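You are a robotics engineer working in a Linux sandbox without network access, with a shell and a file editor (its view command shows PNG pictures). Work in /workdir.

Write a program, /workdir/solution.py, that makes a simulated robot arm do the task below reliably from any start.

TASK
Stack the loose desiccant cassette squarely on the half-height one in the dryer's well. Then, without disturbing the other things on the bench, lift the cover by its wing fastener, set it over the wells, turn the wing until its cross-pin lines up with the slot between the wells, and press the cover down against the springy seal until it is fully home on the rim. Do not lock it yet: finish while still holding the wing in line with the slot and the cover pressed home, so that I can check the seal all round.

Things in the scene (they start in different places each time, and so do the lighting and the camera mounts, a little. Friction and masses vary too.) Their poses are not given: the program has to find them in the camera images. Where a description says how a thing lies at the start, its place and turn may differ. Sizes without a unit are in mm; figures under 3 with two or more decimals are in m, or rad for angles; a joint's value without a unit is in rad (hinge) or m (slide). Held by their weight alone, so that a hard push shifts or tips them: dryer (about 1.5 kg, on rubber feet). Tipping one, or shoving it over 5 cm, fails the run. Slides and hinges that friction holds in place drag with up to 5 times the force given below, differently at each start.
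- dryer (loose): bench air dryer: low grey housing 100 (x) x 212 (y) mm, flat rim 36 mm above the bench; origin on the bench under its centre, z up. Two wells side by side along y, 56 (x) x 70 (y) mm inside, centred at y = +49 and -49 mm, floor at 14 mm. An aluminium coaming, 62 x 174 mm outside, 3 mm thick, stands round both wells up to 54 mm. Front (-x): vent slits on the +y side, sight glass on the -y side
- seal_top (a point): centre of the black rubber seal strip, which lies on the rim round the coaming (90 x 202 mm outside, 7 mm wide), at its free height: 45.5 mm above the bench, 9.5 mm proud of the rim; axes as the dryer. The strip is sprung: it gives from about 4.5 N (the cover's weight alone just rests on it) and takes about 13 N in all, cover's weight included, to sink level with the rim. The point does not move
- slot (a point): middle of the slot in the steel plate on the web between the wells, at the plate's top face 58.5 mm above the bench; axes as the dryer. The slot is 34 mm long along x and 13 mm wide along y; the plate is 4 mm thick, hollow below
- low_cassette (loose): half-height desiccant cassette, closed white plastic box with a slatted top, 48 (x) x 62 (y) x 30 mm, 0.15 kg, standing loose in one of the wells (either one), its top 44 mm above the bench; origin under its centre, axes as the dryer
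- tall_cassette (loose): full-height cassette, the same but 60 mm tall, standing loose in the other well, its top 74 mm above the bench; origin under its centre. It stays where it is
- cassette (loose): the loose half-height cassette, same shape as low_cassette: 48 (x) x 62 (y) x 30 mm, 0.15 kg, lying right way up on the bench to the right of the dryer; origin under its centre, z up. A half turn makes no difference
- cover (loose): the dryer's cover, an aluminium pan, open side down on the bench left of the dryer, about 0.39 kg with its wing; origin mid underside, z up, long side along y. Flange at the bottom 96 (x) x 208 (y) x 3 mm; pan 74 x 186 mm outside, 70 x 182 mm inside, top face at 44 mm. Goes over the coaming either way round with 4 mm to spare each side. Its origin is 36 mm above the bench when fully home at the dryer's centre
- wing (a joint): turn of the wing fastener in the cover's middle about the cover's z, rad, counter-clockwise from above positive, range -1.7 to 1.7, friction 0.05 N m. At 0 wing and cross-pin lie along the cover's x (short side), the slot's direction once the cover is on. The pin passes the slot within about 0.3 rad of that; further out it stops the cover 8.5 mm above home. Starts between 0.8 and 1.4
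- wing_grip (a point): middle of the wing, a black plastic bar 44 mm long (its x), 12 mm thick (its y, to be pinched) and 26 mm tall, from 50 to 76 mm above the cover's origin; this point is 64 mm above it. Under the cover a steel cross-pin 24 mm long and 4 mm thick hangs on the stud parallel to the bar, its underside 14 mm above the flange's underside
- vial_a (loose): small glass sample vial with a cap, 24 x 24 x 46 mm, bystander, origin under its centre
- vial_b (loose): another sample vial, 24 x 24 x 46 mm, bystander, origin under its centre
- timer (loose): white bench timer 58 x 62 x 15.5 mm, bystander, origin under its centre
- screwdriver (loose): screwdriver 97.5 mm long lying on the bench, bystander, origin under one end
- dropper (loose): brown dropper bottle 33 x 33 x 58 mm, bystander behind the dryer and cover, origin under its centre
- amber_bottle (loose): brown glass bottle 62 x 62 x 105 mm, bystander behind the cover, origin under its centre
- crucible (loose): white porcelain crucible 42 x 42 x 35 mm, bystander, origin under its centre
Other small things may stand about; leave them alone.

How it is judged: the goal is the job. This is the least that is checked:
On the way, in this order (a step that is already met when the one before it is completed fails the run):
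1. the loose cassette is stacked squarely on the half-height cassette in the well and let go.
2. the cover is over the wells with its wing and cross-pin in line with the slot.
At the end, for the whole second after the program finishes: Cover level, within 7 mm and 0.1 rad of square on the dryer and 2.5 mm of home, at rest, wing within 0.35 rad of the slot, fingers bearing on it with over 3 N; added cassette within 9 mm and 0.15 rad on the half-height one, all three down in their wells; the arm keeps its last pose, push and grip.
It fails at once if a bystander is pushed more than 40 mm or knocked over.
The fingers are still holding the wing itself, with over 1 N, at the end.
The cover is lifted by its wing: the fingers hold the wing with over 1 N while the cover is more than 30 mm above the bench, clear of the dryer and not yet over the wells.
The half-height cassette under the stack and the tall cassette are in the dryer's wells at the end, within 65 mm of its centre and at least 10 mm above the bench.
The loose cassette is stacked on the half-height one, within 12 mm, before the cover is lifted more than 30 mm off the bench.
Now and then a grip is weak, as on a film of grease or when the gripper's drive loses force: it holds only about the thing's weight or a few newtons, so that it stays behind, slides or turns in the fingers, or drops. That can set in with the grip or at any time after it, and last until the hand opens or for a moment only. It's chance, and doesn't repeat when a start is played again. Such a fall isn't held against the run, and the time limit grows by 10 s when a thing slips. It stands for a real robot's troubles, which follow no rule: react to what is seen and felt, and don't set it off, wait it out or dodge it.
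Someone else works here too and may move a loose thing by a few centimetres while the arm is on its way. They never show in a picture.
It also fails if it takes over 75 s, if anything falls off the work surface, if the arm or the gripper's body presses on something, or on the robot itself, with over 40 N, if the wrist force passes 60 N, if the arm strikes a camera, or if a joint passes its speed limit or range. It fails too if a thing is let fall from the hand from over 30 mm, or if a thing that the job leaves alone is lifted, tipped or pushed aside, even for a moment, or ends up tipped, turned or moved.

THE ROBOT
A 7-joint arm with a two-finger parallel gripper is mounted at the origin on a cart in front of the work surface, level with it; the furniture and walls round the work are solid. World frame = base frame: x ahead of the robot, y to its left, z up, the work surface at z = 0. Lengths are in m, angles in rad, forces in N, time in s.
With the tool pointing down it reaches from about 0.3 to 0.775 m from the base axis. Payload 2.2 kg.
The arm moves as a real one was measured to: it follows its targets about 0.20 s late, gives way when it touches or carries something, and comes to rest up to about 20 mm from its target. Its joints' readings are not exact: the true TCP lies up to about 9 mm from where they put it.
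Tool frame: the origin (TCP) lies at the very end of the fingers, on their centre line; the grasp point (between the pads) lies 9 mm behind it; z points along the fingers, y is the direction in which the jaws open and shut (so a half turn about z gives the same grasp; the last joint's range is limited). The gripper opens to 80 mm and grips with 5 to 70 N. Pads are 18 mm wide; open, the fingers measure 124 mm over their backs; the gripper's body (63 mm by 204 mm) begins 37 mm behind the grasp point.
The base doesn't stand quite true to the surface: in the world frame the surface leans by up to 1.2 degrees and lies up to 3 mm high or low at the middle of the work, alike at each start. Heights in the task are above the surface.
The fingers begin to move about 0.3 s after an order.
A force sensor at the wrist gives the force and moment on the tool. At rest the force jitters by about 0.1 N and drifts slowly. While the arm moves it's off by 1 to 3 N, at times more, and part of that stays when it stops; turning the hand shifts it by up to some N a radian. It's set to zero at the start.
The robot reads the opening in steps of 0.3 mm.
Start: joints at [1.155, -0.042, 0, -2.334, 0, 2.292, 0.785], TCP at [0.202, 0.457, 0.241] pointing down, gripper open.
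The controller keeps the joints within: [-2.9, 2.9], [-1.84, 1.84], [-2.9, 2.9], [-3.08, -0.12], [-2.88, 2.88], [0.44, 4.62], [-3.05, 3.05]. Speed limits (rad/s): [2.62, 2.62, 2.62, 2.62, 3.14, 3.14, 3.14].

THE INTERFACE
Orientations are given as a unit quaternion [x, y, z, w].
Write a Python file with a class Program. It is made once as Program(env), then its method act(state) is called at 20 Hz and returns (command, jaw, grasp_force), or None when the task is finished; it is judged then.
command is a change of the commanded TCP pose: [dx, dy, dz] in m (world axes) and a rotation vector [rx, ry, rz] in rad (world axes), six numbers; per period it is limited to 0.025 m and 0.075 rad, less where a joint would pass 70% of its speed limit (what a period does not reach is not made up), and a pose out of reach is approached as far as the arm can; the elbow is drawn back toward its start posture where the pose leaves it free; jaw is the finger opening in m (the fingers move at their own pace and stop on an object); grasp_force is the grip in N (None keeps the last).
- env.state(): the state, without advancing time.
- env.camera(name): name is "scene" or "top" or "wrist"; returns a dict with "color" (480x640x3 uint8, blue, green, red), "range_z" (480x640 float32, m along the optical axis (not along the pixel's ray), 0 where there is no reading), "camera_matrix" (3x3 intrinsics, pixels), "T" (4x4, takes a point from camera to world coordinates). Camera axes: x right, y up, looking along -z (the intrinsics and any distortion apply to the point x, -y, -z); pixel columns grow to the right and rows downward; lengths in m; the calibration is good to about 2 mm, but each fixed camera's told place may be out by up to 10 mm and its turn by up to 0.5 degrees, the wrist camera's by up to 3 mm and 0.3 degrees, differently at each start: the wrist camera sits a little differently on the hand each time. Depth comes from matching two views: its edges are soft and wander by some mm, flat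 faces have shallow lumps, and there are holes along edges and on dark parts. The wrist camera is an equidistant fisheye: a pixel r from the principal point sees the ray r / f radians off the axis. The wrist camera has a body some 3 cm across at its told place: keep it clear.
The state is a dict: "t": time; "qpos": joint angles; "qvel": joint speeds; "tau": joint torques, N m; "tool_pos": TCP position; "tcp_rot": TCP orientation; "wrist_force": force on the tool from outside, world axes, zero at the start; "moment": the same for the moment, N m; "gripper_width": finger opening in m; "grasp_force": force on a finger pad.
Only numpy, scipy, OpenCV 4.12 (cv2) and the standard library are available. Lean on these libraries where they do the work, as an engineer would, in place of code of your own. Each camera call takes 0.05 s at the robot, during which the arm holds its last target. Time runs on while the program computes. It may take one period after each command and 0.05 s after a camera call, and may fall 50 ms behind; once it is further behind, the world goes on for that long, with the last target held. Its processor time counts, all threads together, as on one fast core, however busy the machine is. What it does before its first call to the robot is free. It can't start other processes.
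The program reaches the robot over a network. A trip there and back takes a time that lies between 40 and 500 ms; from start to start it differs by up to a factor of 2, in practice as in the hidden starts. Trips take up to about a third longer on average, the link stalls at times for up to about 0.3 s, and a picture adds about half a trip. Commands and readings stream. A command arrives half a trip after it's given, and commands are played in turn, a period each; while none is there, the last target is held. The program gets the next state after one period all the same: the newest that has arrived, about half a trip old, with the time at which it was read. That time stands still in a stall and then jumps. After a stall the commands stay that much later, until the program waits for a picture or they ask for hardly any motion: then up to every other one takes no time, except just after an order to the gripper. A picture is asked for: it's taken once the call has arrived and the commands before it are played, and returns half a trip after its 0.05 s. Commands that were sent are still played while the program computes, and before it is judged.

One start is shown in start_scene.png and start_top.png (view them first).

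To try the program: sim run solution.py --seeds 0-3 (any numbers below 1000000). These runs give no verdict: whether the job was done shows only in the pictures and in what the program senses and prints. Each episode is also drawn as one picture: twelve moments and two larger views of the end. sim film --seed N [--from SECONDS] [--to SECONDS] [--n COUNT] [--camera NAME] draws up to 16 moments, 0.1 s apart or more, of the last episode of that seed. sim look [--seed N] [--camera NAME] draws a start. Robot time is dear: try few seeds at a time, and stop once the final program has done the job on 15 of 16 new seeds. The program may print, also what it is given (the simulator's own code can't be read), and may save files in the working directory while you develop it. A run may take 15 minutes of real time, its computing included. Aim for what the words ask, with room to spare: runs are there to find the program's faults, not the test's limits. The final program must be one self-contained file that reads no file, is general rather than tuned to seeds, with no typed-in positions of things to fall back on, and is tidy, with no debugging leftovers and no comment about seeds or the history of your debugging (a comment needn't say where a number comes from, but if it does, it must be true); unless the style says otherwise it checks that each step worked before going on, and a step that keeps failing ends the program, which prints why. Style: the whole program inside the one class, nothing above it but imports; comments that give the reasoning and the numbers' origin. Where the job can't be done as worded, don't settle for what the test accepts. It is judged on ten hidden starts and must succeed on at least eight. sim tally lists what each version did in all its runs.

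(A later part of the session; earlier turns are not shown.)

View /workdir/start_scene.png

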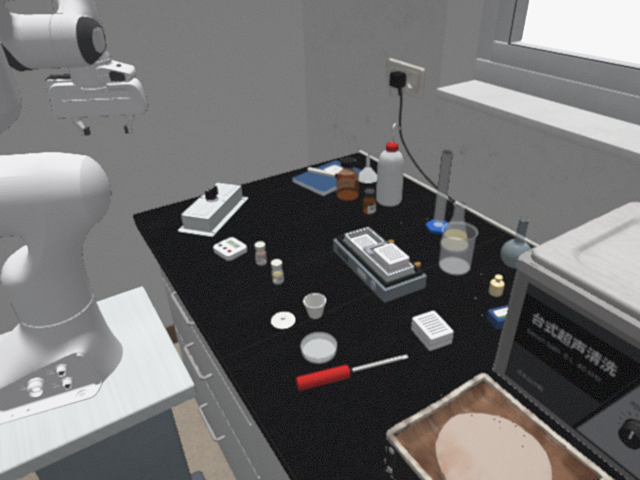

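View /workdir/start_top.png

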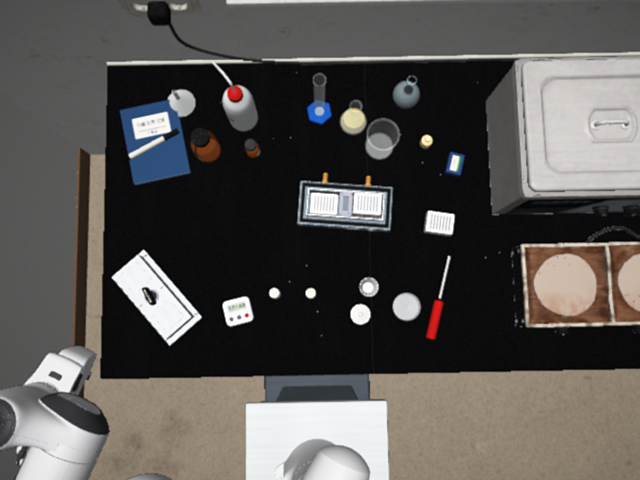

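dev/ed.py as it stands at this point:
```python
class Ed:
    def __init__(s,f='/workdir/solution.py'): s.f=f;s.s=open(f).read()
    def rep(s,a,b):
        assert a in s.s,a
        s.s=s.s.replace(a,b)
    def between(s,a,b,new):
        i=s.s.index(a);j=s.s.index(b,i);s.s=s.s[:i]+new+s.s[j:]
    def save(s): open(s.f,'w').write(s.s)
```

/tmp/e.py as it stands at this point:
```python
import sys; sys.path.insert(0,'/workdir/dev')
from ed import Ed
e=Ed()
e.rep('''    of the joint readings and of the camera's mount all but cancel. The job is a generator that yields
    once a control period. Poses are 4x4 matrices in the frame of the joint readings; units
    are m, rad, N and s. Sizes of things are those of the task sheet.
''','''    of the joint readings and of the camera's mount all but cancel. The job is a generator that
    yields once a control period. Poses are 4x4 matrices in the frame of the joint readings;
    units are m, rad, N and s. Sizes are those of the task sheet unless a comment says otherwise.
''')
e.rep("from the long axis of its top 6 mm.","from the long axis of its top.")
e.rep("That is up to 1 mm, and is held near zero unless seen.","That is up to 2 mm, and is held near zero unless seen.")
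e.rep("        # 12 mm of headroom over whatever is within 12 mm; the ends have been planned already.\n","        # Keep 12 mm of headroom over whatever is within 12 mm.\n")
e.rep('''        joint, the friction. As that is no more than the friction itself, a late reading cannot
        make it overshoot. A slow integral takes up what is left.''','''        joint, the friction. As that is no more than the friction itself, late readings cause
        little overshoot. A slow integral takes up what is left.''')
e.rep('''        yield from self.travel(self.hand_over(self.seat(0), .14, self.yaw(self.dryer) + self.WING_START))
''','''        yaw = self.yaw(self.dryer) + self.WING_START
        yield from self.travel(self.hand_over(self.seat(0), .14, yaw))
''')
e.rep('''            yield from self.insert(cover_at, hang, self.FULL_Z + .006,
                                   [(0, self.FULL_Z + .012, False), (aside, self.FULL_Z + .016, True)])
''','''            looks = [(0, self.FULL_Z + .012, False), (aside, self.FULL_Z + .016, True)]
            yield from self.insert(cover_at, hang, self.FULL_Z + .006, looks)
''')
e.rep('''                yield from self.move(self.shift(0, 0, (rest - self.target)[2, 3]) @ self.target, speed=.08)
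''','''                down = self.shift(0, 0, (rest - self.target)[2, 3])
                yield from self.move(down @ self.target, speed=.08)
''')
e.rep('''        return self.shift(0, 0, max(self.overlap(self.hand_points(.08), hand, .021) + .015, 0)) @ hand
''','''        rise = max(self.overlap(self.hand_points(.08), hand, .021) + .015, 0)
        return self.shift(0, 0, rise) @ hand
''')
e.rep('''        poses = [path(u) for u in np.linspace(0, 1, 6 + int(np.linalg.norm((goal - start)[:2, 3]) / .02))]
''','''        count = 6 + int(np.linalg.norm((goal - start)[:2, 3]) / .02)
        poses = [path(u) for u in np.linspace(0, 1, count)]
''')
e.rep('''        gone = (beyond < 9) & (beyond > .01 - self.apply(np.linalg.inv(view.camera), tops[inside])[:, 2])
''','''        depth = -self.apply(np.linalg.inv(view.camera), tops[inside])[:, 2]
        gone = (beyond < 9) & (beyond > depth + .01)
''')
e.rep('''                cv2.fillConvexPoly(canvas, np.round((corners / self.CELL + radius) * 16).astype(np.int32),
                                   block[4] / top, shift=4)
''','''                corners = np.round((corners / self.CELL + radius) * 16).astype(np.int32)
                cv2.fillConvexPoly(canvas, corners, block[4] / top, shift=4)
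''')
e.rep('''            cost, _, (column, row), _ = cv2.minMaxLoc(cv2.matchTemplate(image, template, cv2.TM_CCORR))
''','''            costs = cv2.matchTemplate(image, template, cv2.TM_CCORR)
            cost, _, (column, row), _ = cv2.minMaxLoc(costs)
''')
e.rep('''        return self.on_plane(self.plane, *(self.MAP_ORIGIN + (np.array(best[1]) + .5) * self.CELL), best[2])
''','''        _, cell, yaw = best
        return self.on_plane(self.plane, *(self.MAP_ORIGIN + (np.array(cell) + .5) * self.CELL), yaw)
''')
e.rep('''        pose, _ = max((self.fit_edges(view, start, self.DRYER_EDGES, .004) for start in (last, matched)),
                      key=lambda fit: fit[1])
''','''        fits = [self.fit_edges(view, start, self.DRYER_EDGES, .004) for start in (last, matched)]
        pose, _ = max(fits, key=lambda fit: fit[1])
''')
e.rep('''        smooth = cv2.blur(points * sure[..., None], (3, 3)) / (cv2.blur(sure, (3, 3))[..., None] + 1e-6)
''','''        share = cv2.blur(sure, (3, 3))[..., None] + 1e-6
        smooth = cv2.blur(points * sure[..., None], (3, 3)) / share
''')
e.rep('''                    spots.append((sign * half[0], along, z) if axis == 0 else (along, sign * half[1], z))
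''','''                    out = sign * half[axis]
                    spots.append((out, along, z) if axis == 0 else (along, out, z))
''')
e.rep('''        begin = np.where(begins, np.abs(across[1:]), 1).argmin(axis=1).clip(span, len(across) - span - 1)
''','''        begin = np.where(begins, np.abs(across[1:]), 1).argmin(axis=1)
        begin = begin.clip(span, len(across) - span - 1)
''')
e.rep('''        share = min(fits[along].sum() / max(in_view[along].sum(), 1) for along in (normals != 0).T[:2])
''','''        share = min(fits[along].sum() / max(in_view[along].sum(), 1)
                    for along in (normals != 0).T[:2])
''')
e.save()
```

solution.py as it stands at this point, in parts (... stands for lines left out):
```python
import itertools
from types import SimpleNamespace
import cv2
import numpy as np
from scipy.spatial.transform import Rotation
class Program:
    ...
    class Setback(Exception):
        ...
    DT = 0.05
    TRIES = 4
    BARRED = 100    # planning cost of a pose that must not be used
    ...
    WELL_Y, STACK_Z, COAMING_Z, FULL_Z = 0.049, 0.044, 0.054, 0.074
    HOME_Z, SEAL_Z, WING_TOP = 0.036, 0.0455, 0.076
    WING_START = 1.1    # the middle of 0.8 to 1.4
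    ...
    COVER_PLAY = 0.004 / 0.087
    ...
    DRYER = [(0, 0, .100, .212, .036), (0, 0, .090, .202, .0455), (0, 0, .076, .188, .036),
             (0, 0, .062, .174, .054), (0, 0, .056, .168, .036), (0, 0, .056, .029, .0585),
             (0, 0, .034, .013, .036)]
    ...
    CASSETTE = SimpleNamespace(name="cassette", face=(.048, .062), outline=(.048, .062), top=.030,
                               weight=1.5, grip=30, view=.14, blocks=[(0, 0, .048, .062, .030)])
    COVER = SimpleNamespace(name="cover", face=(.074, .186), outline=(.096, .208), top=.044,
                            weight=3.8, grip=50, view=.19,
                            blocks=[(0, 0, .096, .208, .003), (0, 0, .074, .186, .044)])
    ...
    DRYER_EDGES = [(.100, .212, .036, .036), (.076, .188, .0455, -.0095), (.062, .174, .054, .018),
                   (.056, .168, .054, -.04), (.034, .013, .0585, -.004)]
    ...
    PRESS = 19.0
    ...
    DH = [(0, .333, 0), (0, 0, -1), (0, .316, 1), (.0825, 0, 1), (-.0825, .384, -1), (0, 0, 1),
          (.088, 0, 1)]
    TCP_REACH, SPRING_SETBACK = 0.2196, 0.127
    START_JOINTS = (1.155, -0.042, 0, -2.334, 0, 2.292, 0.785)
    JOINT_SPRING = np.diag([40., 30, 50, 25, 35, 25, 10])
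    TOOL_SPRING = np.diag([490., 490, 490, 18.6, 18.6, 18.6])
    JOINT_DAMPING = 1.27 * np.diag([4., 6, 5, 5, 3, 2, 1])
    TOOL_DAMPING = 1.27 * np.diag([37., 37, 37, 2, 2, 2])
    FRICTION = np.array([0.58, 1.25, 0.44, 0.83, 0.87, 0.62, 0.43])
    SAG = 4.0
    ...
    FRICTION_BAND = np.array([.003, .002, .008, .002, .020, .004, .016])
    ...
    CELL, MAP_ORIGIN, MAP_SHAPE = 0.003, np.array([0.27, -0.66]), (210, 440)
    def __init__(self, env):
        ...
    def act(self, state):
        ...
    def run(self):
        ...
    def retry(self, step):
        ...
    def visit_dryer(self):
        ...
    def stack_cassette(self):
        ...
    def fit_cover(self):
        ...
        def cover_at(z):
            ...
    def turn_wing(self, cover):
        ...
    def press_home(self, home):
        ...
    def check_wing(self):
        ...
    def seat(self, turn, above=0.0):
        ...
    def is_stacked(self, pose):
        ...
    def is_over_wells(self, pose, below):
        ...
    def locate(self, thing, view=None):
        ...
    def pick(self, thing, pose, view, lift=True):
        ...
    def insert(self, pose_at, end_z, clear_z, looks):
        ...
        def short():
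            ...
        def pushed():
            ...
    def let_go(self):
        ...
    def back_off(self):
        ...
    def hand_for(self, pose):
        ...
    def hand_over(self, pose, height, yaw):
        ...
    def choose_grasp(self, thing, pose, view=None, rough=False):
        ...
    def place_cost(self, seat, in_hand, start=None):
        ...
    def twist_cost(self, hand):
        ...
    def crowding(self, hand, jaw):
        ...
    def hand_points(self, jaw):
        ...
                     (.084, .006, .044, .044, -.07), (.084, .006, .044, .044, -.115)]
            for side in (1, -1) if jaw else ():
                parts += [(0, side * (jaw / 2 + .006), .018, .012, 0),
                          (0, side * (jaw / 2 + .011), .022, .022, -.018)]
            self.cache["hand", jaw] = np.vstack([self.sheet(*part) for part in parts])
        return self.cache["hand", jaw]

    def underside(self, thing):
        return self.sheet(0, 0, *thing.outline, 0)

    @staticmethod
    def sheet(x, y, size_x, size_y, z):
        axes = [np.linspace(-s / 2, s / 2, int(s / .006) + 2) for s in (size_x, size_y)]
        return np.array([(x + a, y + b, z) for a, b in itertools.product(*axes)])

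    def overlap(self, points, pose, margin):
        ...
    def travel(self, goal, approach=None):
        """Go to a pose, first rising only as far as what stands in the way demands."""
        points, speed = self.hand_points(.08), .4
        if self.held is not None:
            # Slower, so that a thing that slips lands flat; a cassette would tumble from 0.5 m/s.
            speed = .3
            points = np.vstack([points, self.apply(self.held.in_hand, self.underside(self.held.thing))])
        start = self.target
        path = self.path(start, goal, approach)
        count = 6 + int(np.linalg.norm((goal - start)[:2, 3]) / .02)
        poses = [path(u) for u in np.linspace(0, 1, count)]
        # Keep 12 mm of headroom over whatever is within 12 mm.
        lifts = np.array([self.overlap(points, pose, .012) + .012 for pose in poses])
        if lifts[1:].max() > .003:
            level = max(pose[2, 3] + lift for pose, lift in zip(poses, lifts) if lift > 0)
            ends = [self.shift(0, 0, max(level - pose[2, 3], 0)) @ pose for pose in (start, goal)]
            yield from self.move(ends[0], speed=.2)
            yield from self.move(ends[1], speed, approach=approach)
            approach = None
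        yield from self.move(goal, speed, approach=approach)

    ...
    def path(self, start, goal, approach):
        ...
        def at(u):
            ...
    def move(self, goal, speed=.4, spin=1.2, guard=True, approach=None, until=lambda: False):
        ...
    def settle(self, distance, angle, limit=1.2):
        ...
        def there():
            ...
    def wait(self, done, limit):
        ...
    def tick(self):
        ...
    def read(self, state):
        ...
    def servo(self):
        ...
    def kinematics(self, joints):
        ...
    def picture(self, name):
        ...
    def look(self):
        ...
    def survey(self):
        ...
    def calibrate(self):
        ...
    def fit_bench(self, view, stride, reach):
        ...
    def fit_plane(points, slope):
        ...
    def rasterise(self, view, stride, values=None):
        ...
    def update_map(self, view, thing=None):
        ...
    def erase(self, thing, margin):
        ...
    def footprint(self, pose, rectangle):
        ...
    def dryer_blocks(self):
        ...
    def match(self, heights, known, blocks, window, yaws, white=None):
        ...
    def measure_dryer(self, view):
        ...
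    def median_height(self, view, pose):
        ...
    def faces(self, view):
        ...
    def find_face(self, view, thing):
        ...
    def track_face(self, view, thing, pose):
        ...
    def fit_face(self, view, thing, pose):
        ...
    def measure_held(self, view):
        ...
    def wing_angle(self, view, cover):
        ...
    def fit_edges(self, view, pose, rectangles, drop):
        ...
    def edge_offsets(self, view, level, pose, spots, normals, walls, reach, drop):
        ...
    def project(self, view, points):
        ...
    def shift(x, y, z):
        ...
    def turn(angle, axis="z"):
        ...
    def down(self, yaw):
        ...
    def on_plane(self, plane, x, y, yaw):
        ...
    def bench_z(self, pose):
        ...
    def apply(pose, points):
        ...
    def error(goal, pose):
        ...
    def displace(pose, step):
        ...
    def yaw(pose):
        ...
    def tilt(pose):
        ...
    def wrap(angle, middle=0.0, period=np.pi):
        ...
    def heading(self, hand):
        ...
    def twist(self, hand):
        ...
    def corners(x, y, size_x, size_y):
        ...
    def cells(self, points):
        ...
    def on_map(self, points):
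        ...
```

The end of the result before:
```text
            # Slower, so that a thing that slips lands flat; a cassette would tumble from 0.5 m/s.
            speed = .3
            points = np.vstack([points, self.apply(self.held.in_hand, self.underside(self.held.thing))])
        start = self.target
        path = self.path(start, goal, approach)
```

```bash
cd /workdir && cat > /tmp/e.py <<'EOF'
import sys; sys.path.insert(0,'/workdir/dev')
from ed import Ed
e=Ed()
e.rep('''            points = np.vstack([points, self.apply(self.held.in_hand, self.underside(self.held.thing))])
''','''            underside = self.sheet(0, 0, *self.held.thing.outline, 0)
            points = np.vstack([points, self.apply(self.held.in_hand, underside)])
''')
e.rep('''    def underside(self, thing):
        return self.sheet(0, 0, *thing.outline, 0)

''','')
e.save()
EOF
python3 /tmp/e.py; grep -n underside solution.py; python3 -m py_compile solution.py && sim run solution.py --seeds 200-203
```

```text
473:        """Points on the undersides of the hand's parts, in the tool frame."""
508:            underside = self.sheet(0, 0, *self.held.thing.outline, 0)
509:            points = np.vstack([points, self.apply(self.held.in_hand, underside)])
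seed 200: ran (42.08 s, 1.1 s of it while the program computed)
  peaks (forces smoothed over 0.04 s; joint_speed as a share of its limit): {'wrist_N': 21.02, 'joint_speed': 0.48}
  printed:
    Cover 0.4 mm above home, pressed with 20.4 N.
    Done at 40.6 s: cover held home, wing in line with the slot.
seed 201: ran (42.63 s, 1.1 s of it while the program computed)
  peaks (forces smoothed over 0.04 s; joint_speed as a share of its limit): {'wrist_N': 20.85, 'joint_speed': 0.48}
  printed:
    Cover 0.4 mm above home, pressed with 19.8 N.
    Done at 41.1 s: cover held home, wing in line with the slot.
seed 202: ran (39.48 s, 1.06 s of it while the program computed)
  peaks (forces smoothed over 0.04 s; joint_speed as a share of its limit): {'wrist_N': 20.48, 'joint_speed': 0.5}
  printed:
    Cover 0.2 mm above home, pressed with 19.6 N.
    Done at 38.0 s: cover held home, wing in line with the slot.
seed 203: ran (47.58 s, 1.08 s of it while the program computed)
  peaks (forces smoothed over 0.04 s; joint_speed as a share of its limit): {'wrist_N': 20.08, 'joint_speed': 0.47}; upsets: ['cassette was moved 23 mm at 7.0 s']
  printed:
    Cover 0.3 mm above home, pressed with 19.9 N.
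    Done at 46.0 s: cover held home, wing in line with the slot.
seed 200 drawn, picture: /workdir/pics/film_70_200.png
seed 201 drawn, picture: /workdir/pics/film_70_201.png
seed 202 drawn, picture: /workdir/pics/film_70_202.png
seed 203 drawn, picture: /workdir/pics/film_70_203.png
4 run
```

```bash
cd /workdir && sim run solution.py --seeds 204-209
```

View /workdir/pics/film_70_203.png

```text
seed 204: ran (50.2 s, 1.16 s of it while the program computed)
  peaks (forces smoothed over 0.04 s; joint_speed as a share of its limit): {'wrist_N': 20.6, 'joint_speed': 0.48}
  printed:
    Cover 0.2 mm above home, pressed with 20.0 N.
    Done at 48.6 s: cover held home, wing in line with the slot.
seed 205: ran (43.84 s, 1.16 s of it while the program computed)
  peaks (forces smoothed over 0.04 s; joint_speed as a share of its limit): {'wrist_N': 20.62, 'joint_speed': 0.43}; upsets: ['cassette was moved 21 mm at 5.9 s']
  printed:
    Cover 0.3 mm above home, pressed with 20.0 N.
    Done at 42.3 s: cover held home, wing in line with the slot.
seed 206: ran (45.94 s, 1.12 s of it while the program computed)
  peaks (forces smoothed over 0.04 s; joint_speed as a share of its limit): {'wrist_N': 21.64, 'joint_speed': 0.34}; upsets: ['cassette was moved 22 mm at 5.7 s']
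  printed:
    Cover 0.3 mm above home, pressed with 20.7 N.
    Done at 44.4 s: cover held home, wing in line with the slot.
seed 207: ran (48.55 s, 1.08 s of it while the program computed)
  peaks (forces smoothed over 0.04 s; joint_speed as a share of its limit): {'wrist_N': 20.01, 'joint_speed': 0.37}; upsets: ['cassette was moved 16 mm at 3.9 s']
  printed:
    Cover 0.3 mm above home, pressed with 19.3 N.
    Done at 47.0 s: cover held home, wing in line with the slot.
seed 208: ran (43.94 s, 1.09 s of it while the program computed)
  peaks (forces smoothed over 0.04 s; joint_speed as a share of its limit): {'wrist_N': 21.71, 'joint_speed': 0.49}
  printed:
    Cover 0.3 mm above home, pressed with 20.7 N.
    Done at 42.5 s: cover held home, wing in line with the slot.
seed 209: ran (47.22 s, 1.21 s of it while the program computed)
  peaks (forces smoothed over 0.04 s; joint_speed as a share of its limit): {'wrist_N': 20.59, 'joint_speed': 0.51}
  printed:
    Cover 0.4 mm above home, pressed with 19.2 N.
    Done at 45.7 s: cover held home, wing in line with the slot.
seed 204 drawn, picture: /workdir/pics/film_76_204.png
seed 205 drawn, picture: /workdir/pics/film_76_205.png
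seed 206 drawn, picture: /workdir/pics/film_76_206.png
seed 207 drawn, picture: /workdir/pics/film_76_207.png
seed 208 drawn, picture: /workdir/pics/film_76_208.png
seed 209 drawn, picture: /workdir/pics/film_76_209.png
6 run
```

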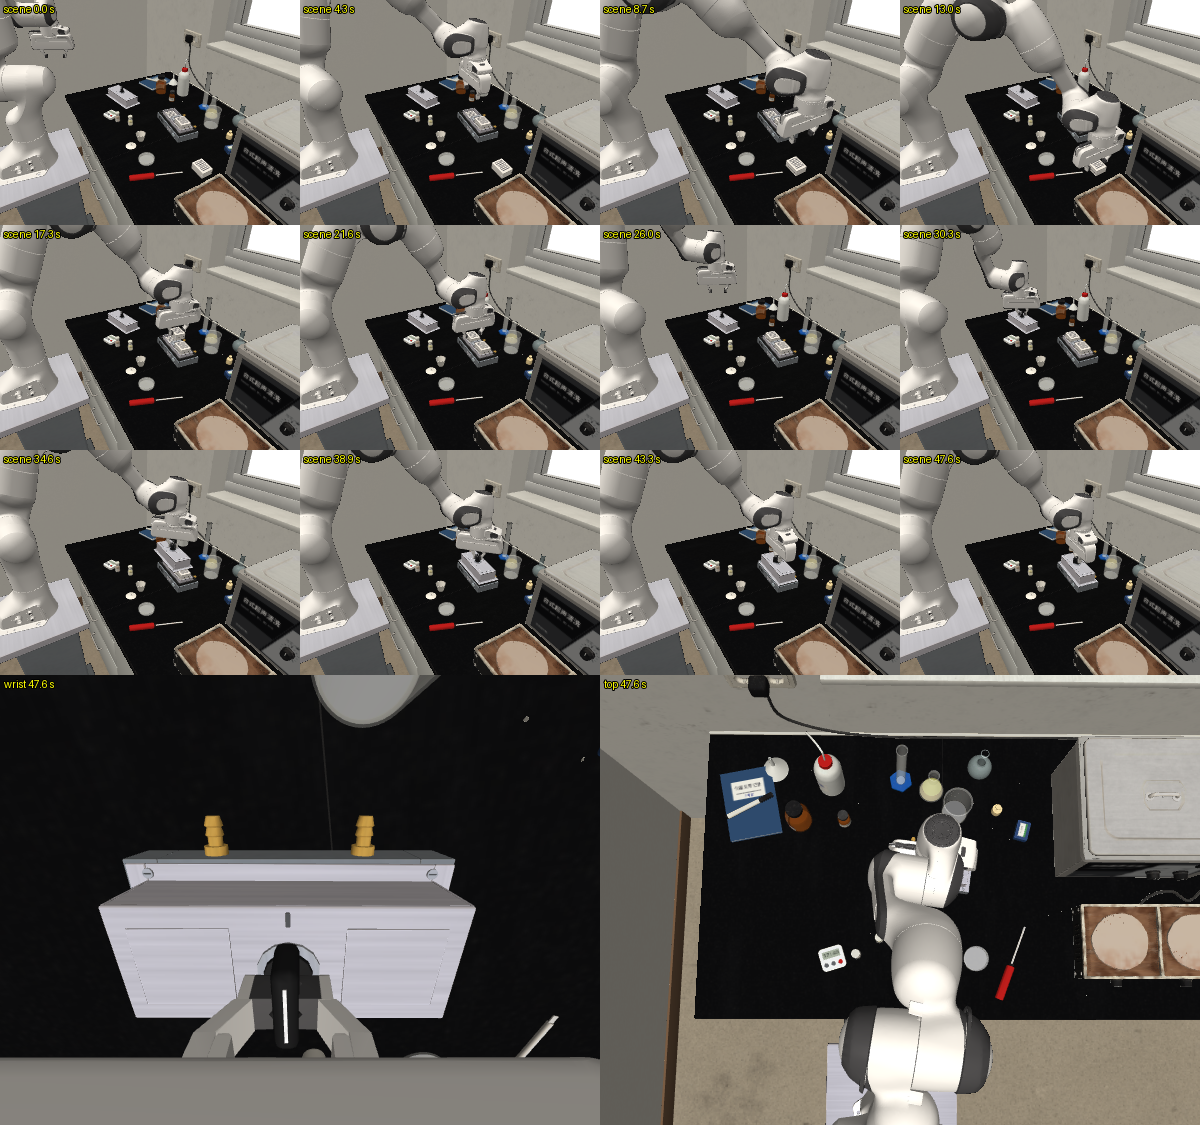

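```bash
cd /workdir && sim run solution.py --seeds 210-215; sim tally | tail -5
```

```text
seed 210: ran (42.69 s, 1.13 s of it while the program computed)
  peaks (forces smoothed over 0.04 s; joint_speed as a share of its limit): {'wrist_N': 20.27, 'joint_speed': 0.42}; upsets: ['cassette was moved 23 mm at 4.1 s']
  printed:
    Cover 0.4 mm above home, pressed with 19.2 N.
    Done at 41.2 s: cover held home, wing in line with the slot.
seed 211: ran (42.48 s, 1.14 s of it while the program computed)
  peaks (forces smoothed over 0.04 s; joint_speed as a share of its limit): {'wrist_N': 20.22, 'joint_speed': 0.44}; upsets: ['cassette was moved 22 mm at 5.8 s']
  printed:
    Cover 0.4 mm above home, pressed with 19.7 N.
    Done at 41.0 s: cover held home, wing in line with the slot.
seed 212: ran (41.63 s, 1.09 s of it while the program computed)
  peaks (forces smoothed over 0.04 s; joint_speed as a share of its limit): {'wrist_N': 20.9, 'joint_speed': 0.5}
  printed:
    Cover 0.3 mm above home, pressed with 19.6 N.
    Done at 40.2 s: cover held home, wing in line with the slot.
seed 213: ran (45.22 s, 1.1 s of it while the program computed)
  peaks (forces smoothed over 0.04 s; joint_speed as a share of its limit): {'wrist_N': 21.53, 'joint_speed': 0.53}
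  printed:
    Cover 0.4 mm above home, pressed with 20.7 N.
    Done at 43.8 s: cover held home, wing in line with the slot.
seed 214: ran (44.14 s, 1.17 s of it while the program computed)
  peaks (forces smoothed over 0.04 s; joint_speed as a share of its limit): {'wrist_N': 20.15, 'joint_speed': 0.28}; upsets: ['cassette was moved 24 mm at 5.6 s']
  printed:
    Cover 0.3 mm above home, pressed with 19.0 N.
    Done at 42.7 s: cover held home, wing in line with the slot.
seed 215: ran (48.03 s, 1.05 s of it while the program computed)
  peaks (forces smoothed over 0.04 s; joint_speed as a share of its limit): {'wrist_N': 20.52, 'joint_speed': 0.33}; upsets: ['cassette was moved 25 mm at 5.8 s']
  printed:
    Cover 0.2 mm above home, pressed with 19.2 N.
    Done at 46.5 s: cover held home, wing in line with the slot.
seed 210 drawn, picture: /workdir/pics/film_82_210.png
seed 211 drawn, picture: /workdir/pics/film_82_211.png
seed 212 drawn, picture: /workdir/pics/film_82_212.png
seed 213 drawn, picture: /workdir/pics/film_82_213.png
seed 214 drawn, picture: /workdir/pics/film_82_214.png
seed 215 drawn, picture: /workdir/pics/film_82_215.png
6 run
version 13, dev/dbg.py: 8 runs, on seeds 18,20-26; peak wrist force 21 N, highest fall 0 mm, largest shift of a thing to be left alone 0 mm
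version 14, dev/dbg.py: 8 runs, on seeds 23,27-33; peak wrist force 43 N, highest fall 0 mm, largest shift of a thing to be left alone 0 mm
version 15, dev/cap.py: 16 runs, on seeds 29,100-114; peak wrist force 0 N, highest fall 0 mm, largest shift of a thing to be left alone 0 mm
version 16, solution.py: 2 runs, on seeds 29,31; peak wrist force 22 N, highest fall 0 mm, largest shift of a thing to be left alone 0 mm
version 17, solution.py as it stands: 16 runs, on seeds 200-215; peak wrist force 22 N, highest fall 0 mm, largest shift of a thing to be left alone 0 mm
```

```bash
cd /workdir && python3 - <<'EOF'
import cv2,glob,numpy as np
fs=sorted(glob.glob('pics/film_*_2[01][0-9].png'),key=lambda f:f[-7:])
t=[];u=[]
for f in fs:
    im=cv2.imread(f); a=cv2.resize(im[675:,:600],(360,270)); cv2.putText(a,f[-7:-4],(300,20),0,.6,(0,255,255),2); t.append(a)
    b=cv2.resize(im[225+70:225+190,600+120:600+280],(360,270),interpolation=cv2.INTER_CUBIC); cv2.putText(b,f[-7:-4],(300,20),0,.6,(0,255,255),2); u.append(b)
for n,x in(('ends',t),('stacks',u)):
    cv2.imwrite(f'pics/{n}.png',np.vstack([np.hstack(x[i:i+4]) for i in range(0,16,4)]))
print(len(fs))
EOF
grep -n -i -E "seed|debug|open\(|TODO" solution.py; head -8 solution.py
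```

View /workdir/pics/ends.png

View /workdir/pics/stacks.png

```text
16
import itertools
from types import SimpleNamespace

import cv2
import numpy as np
from scipy.spatial.transform import Rotation
```

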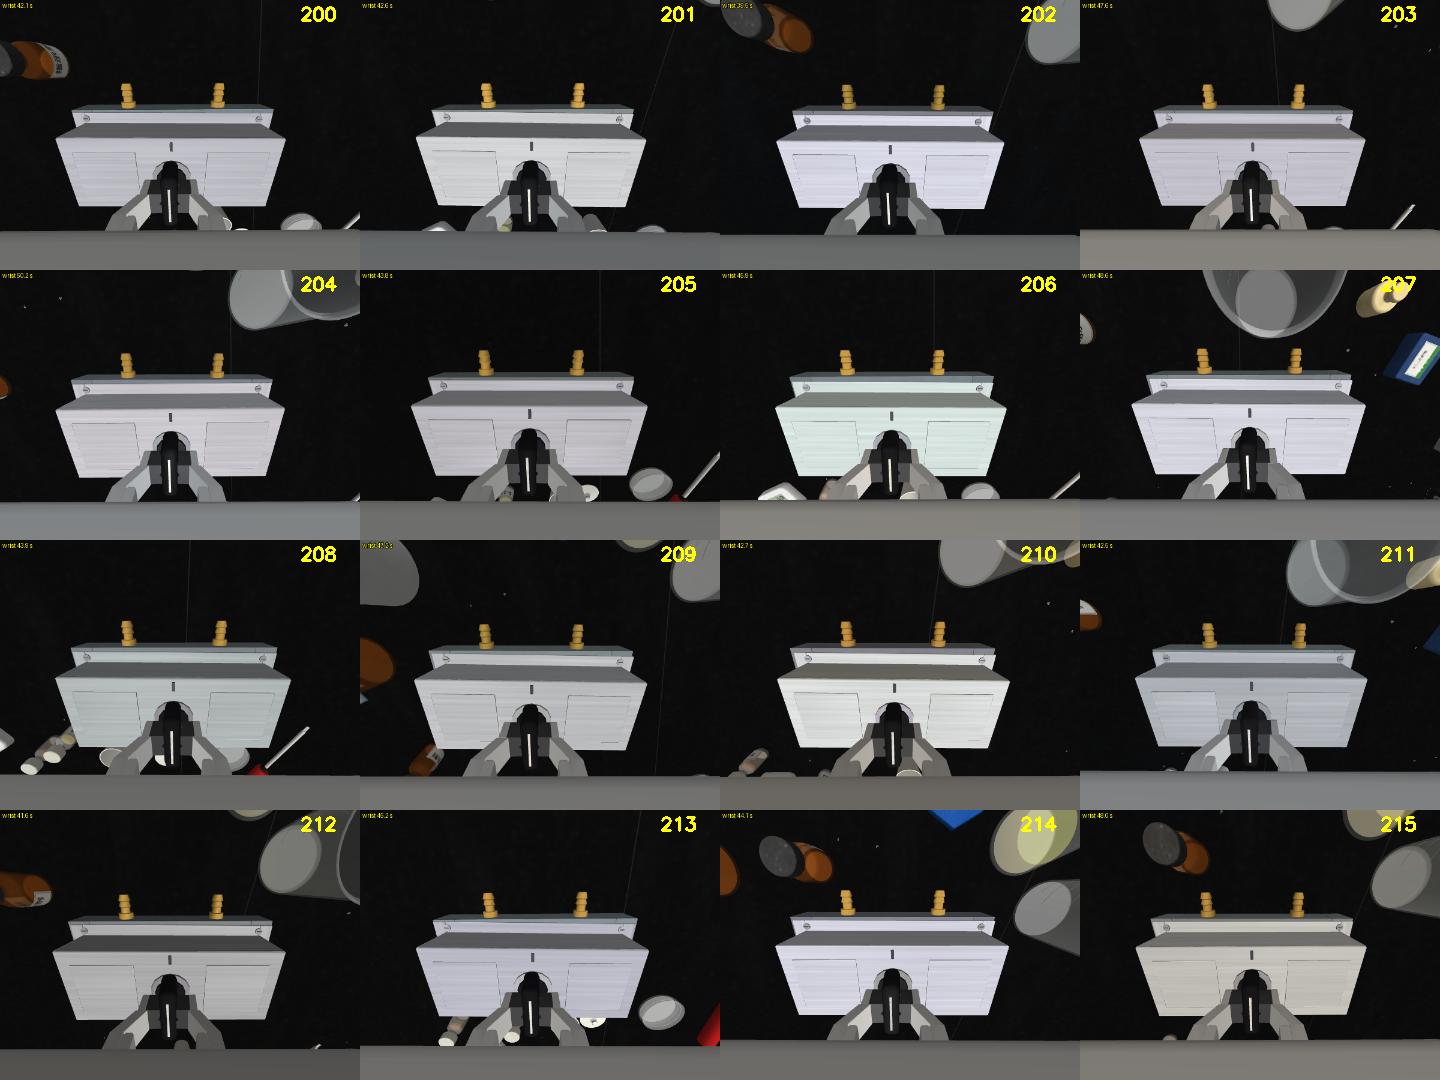

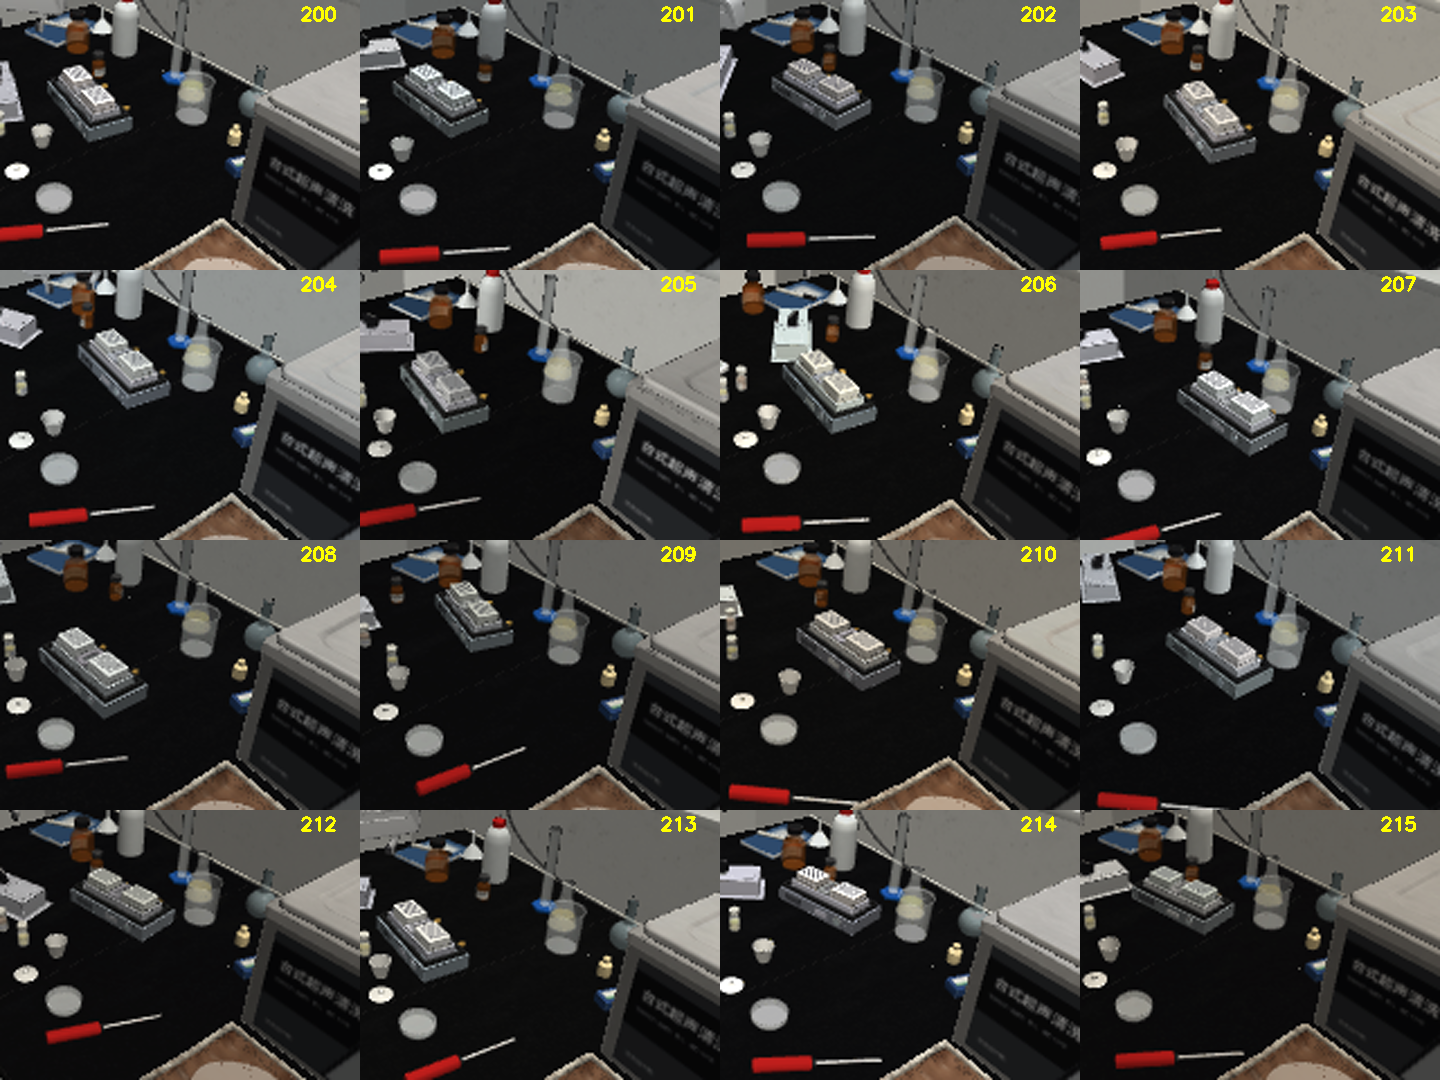

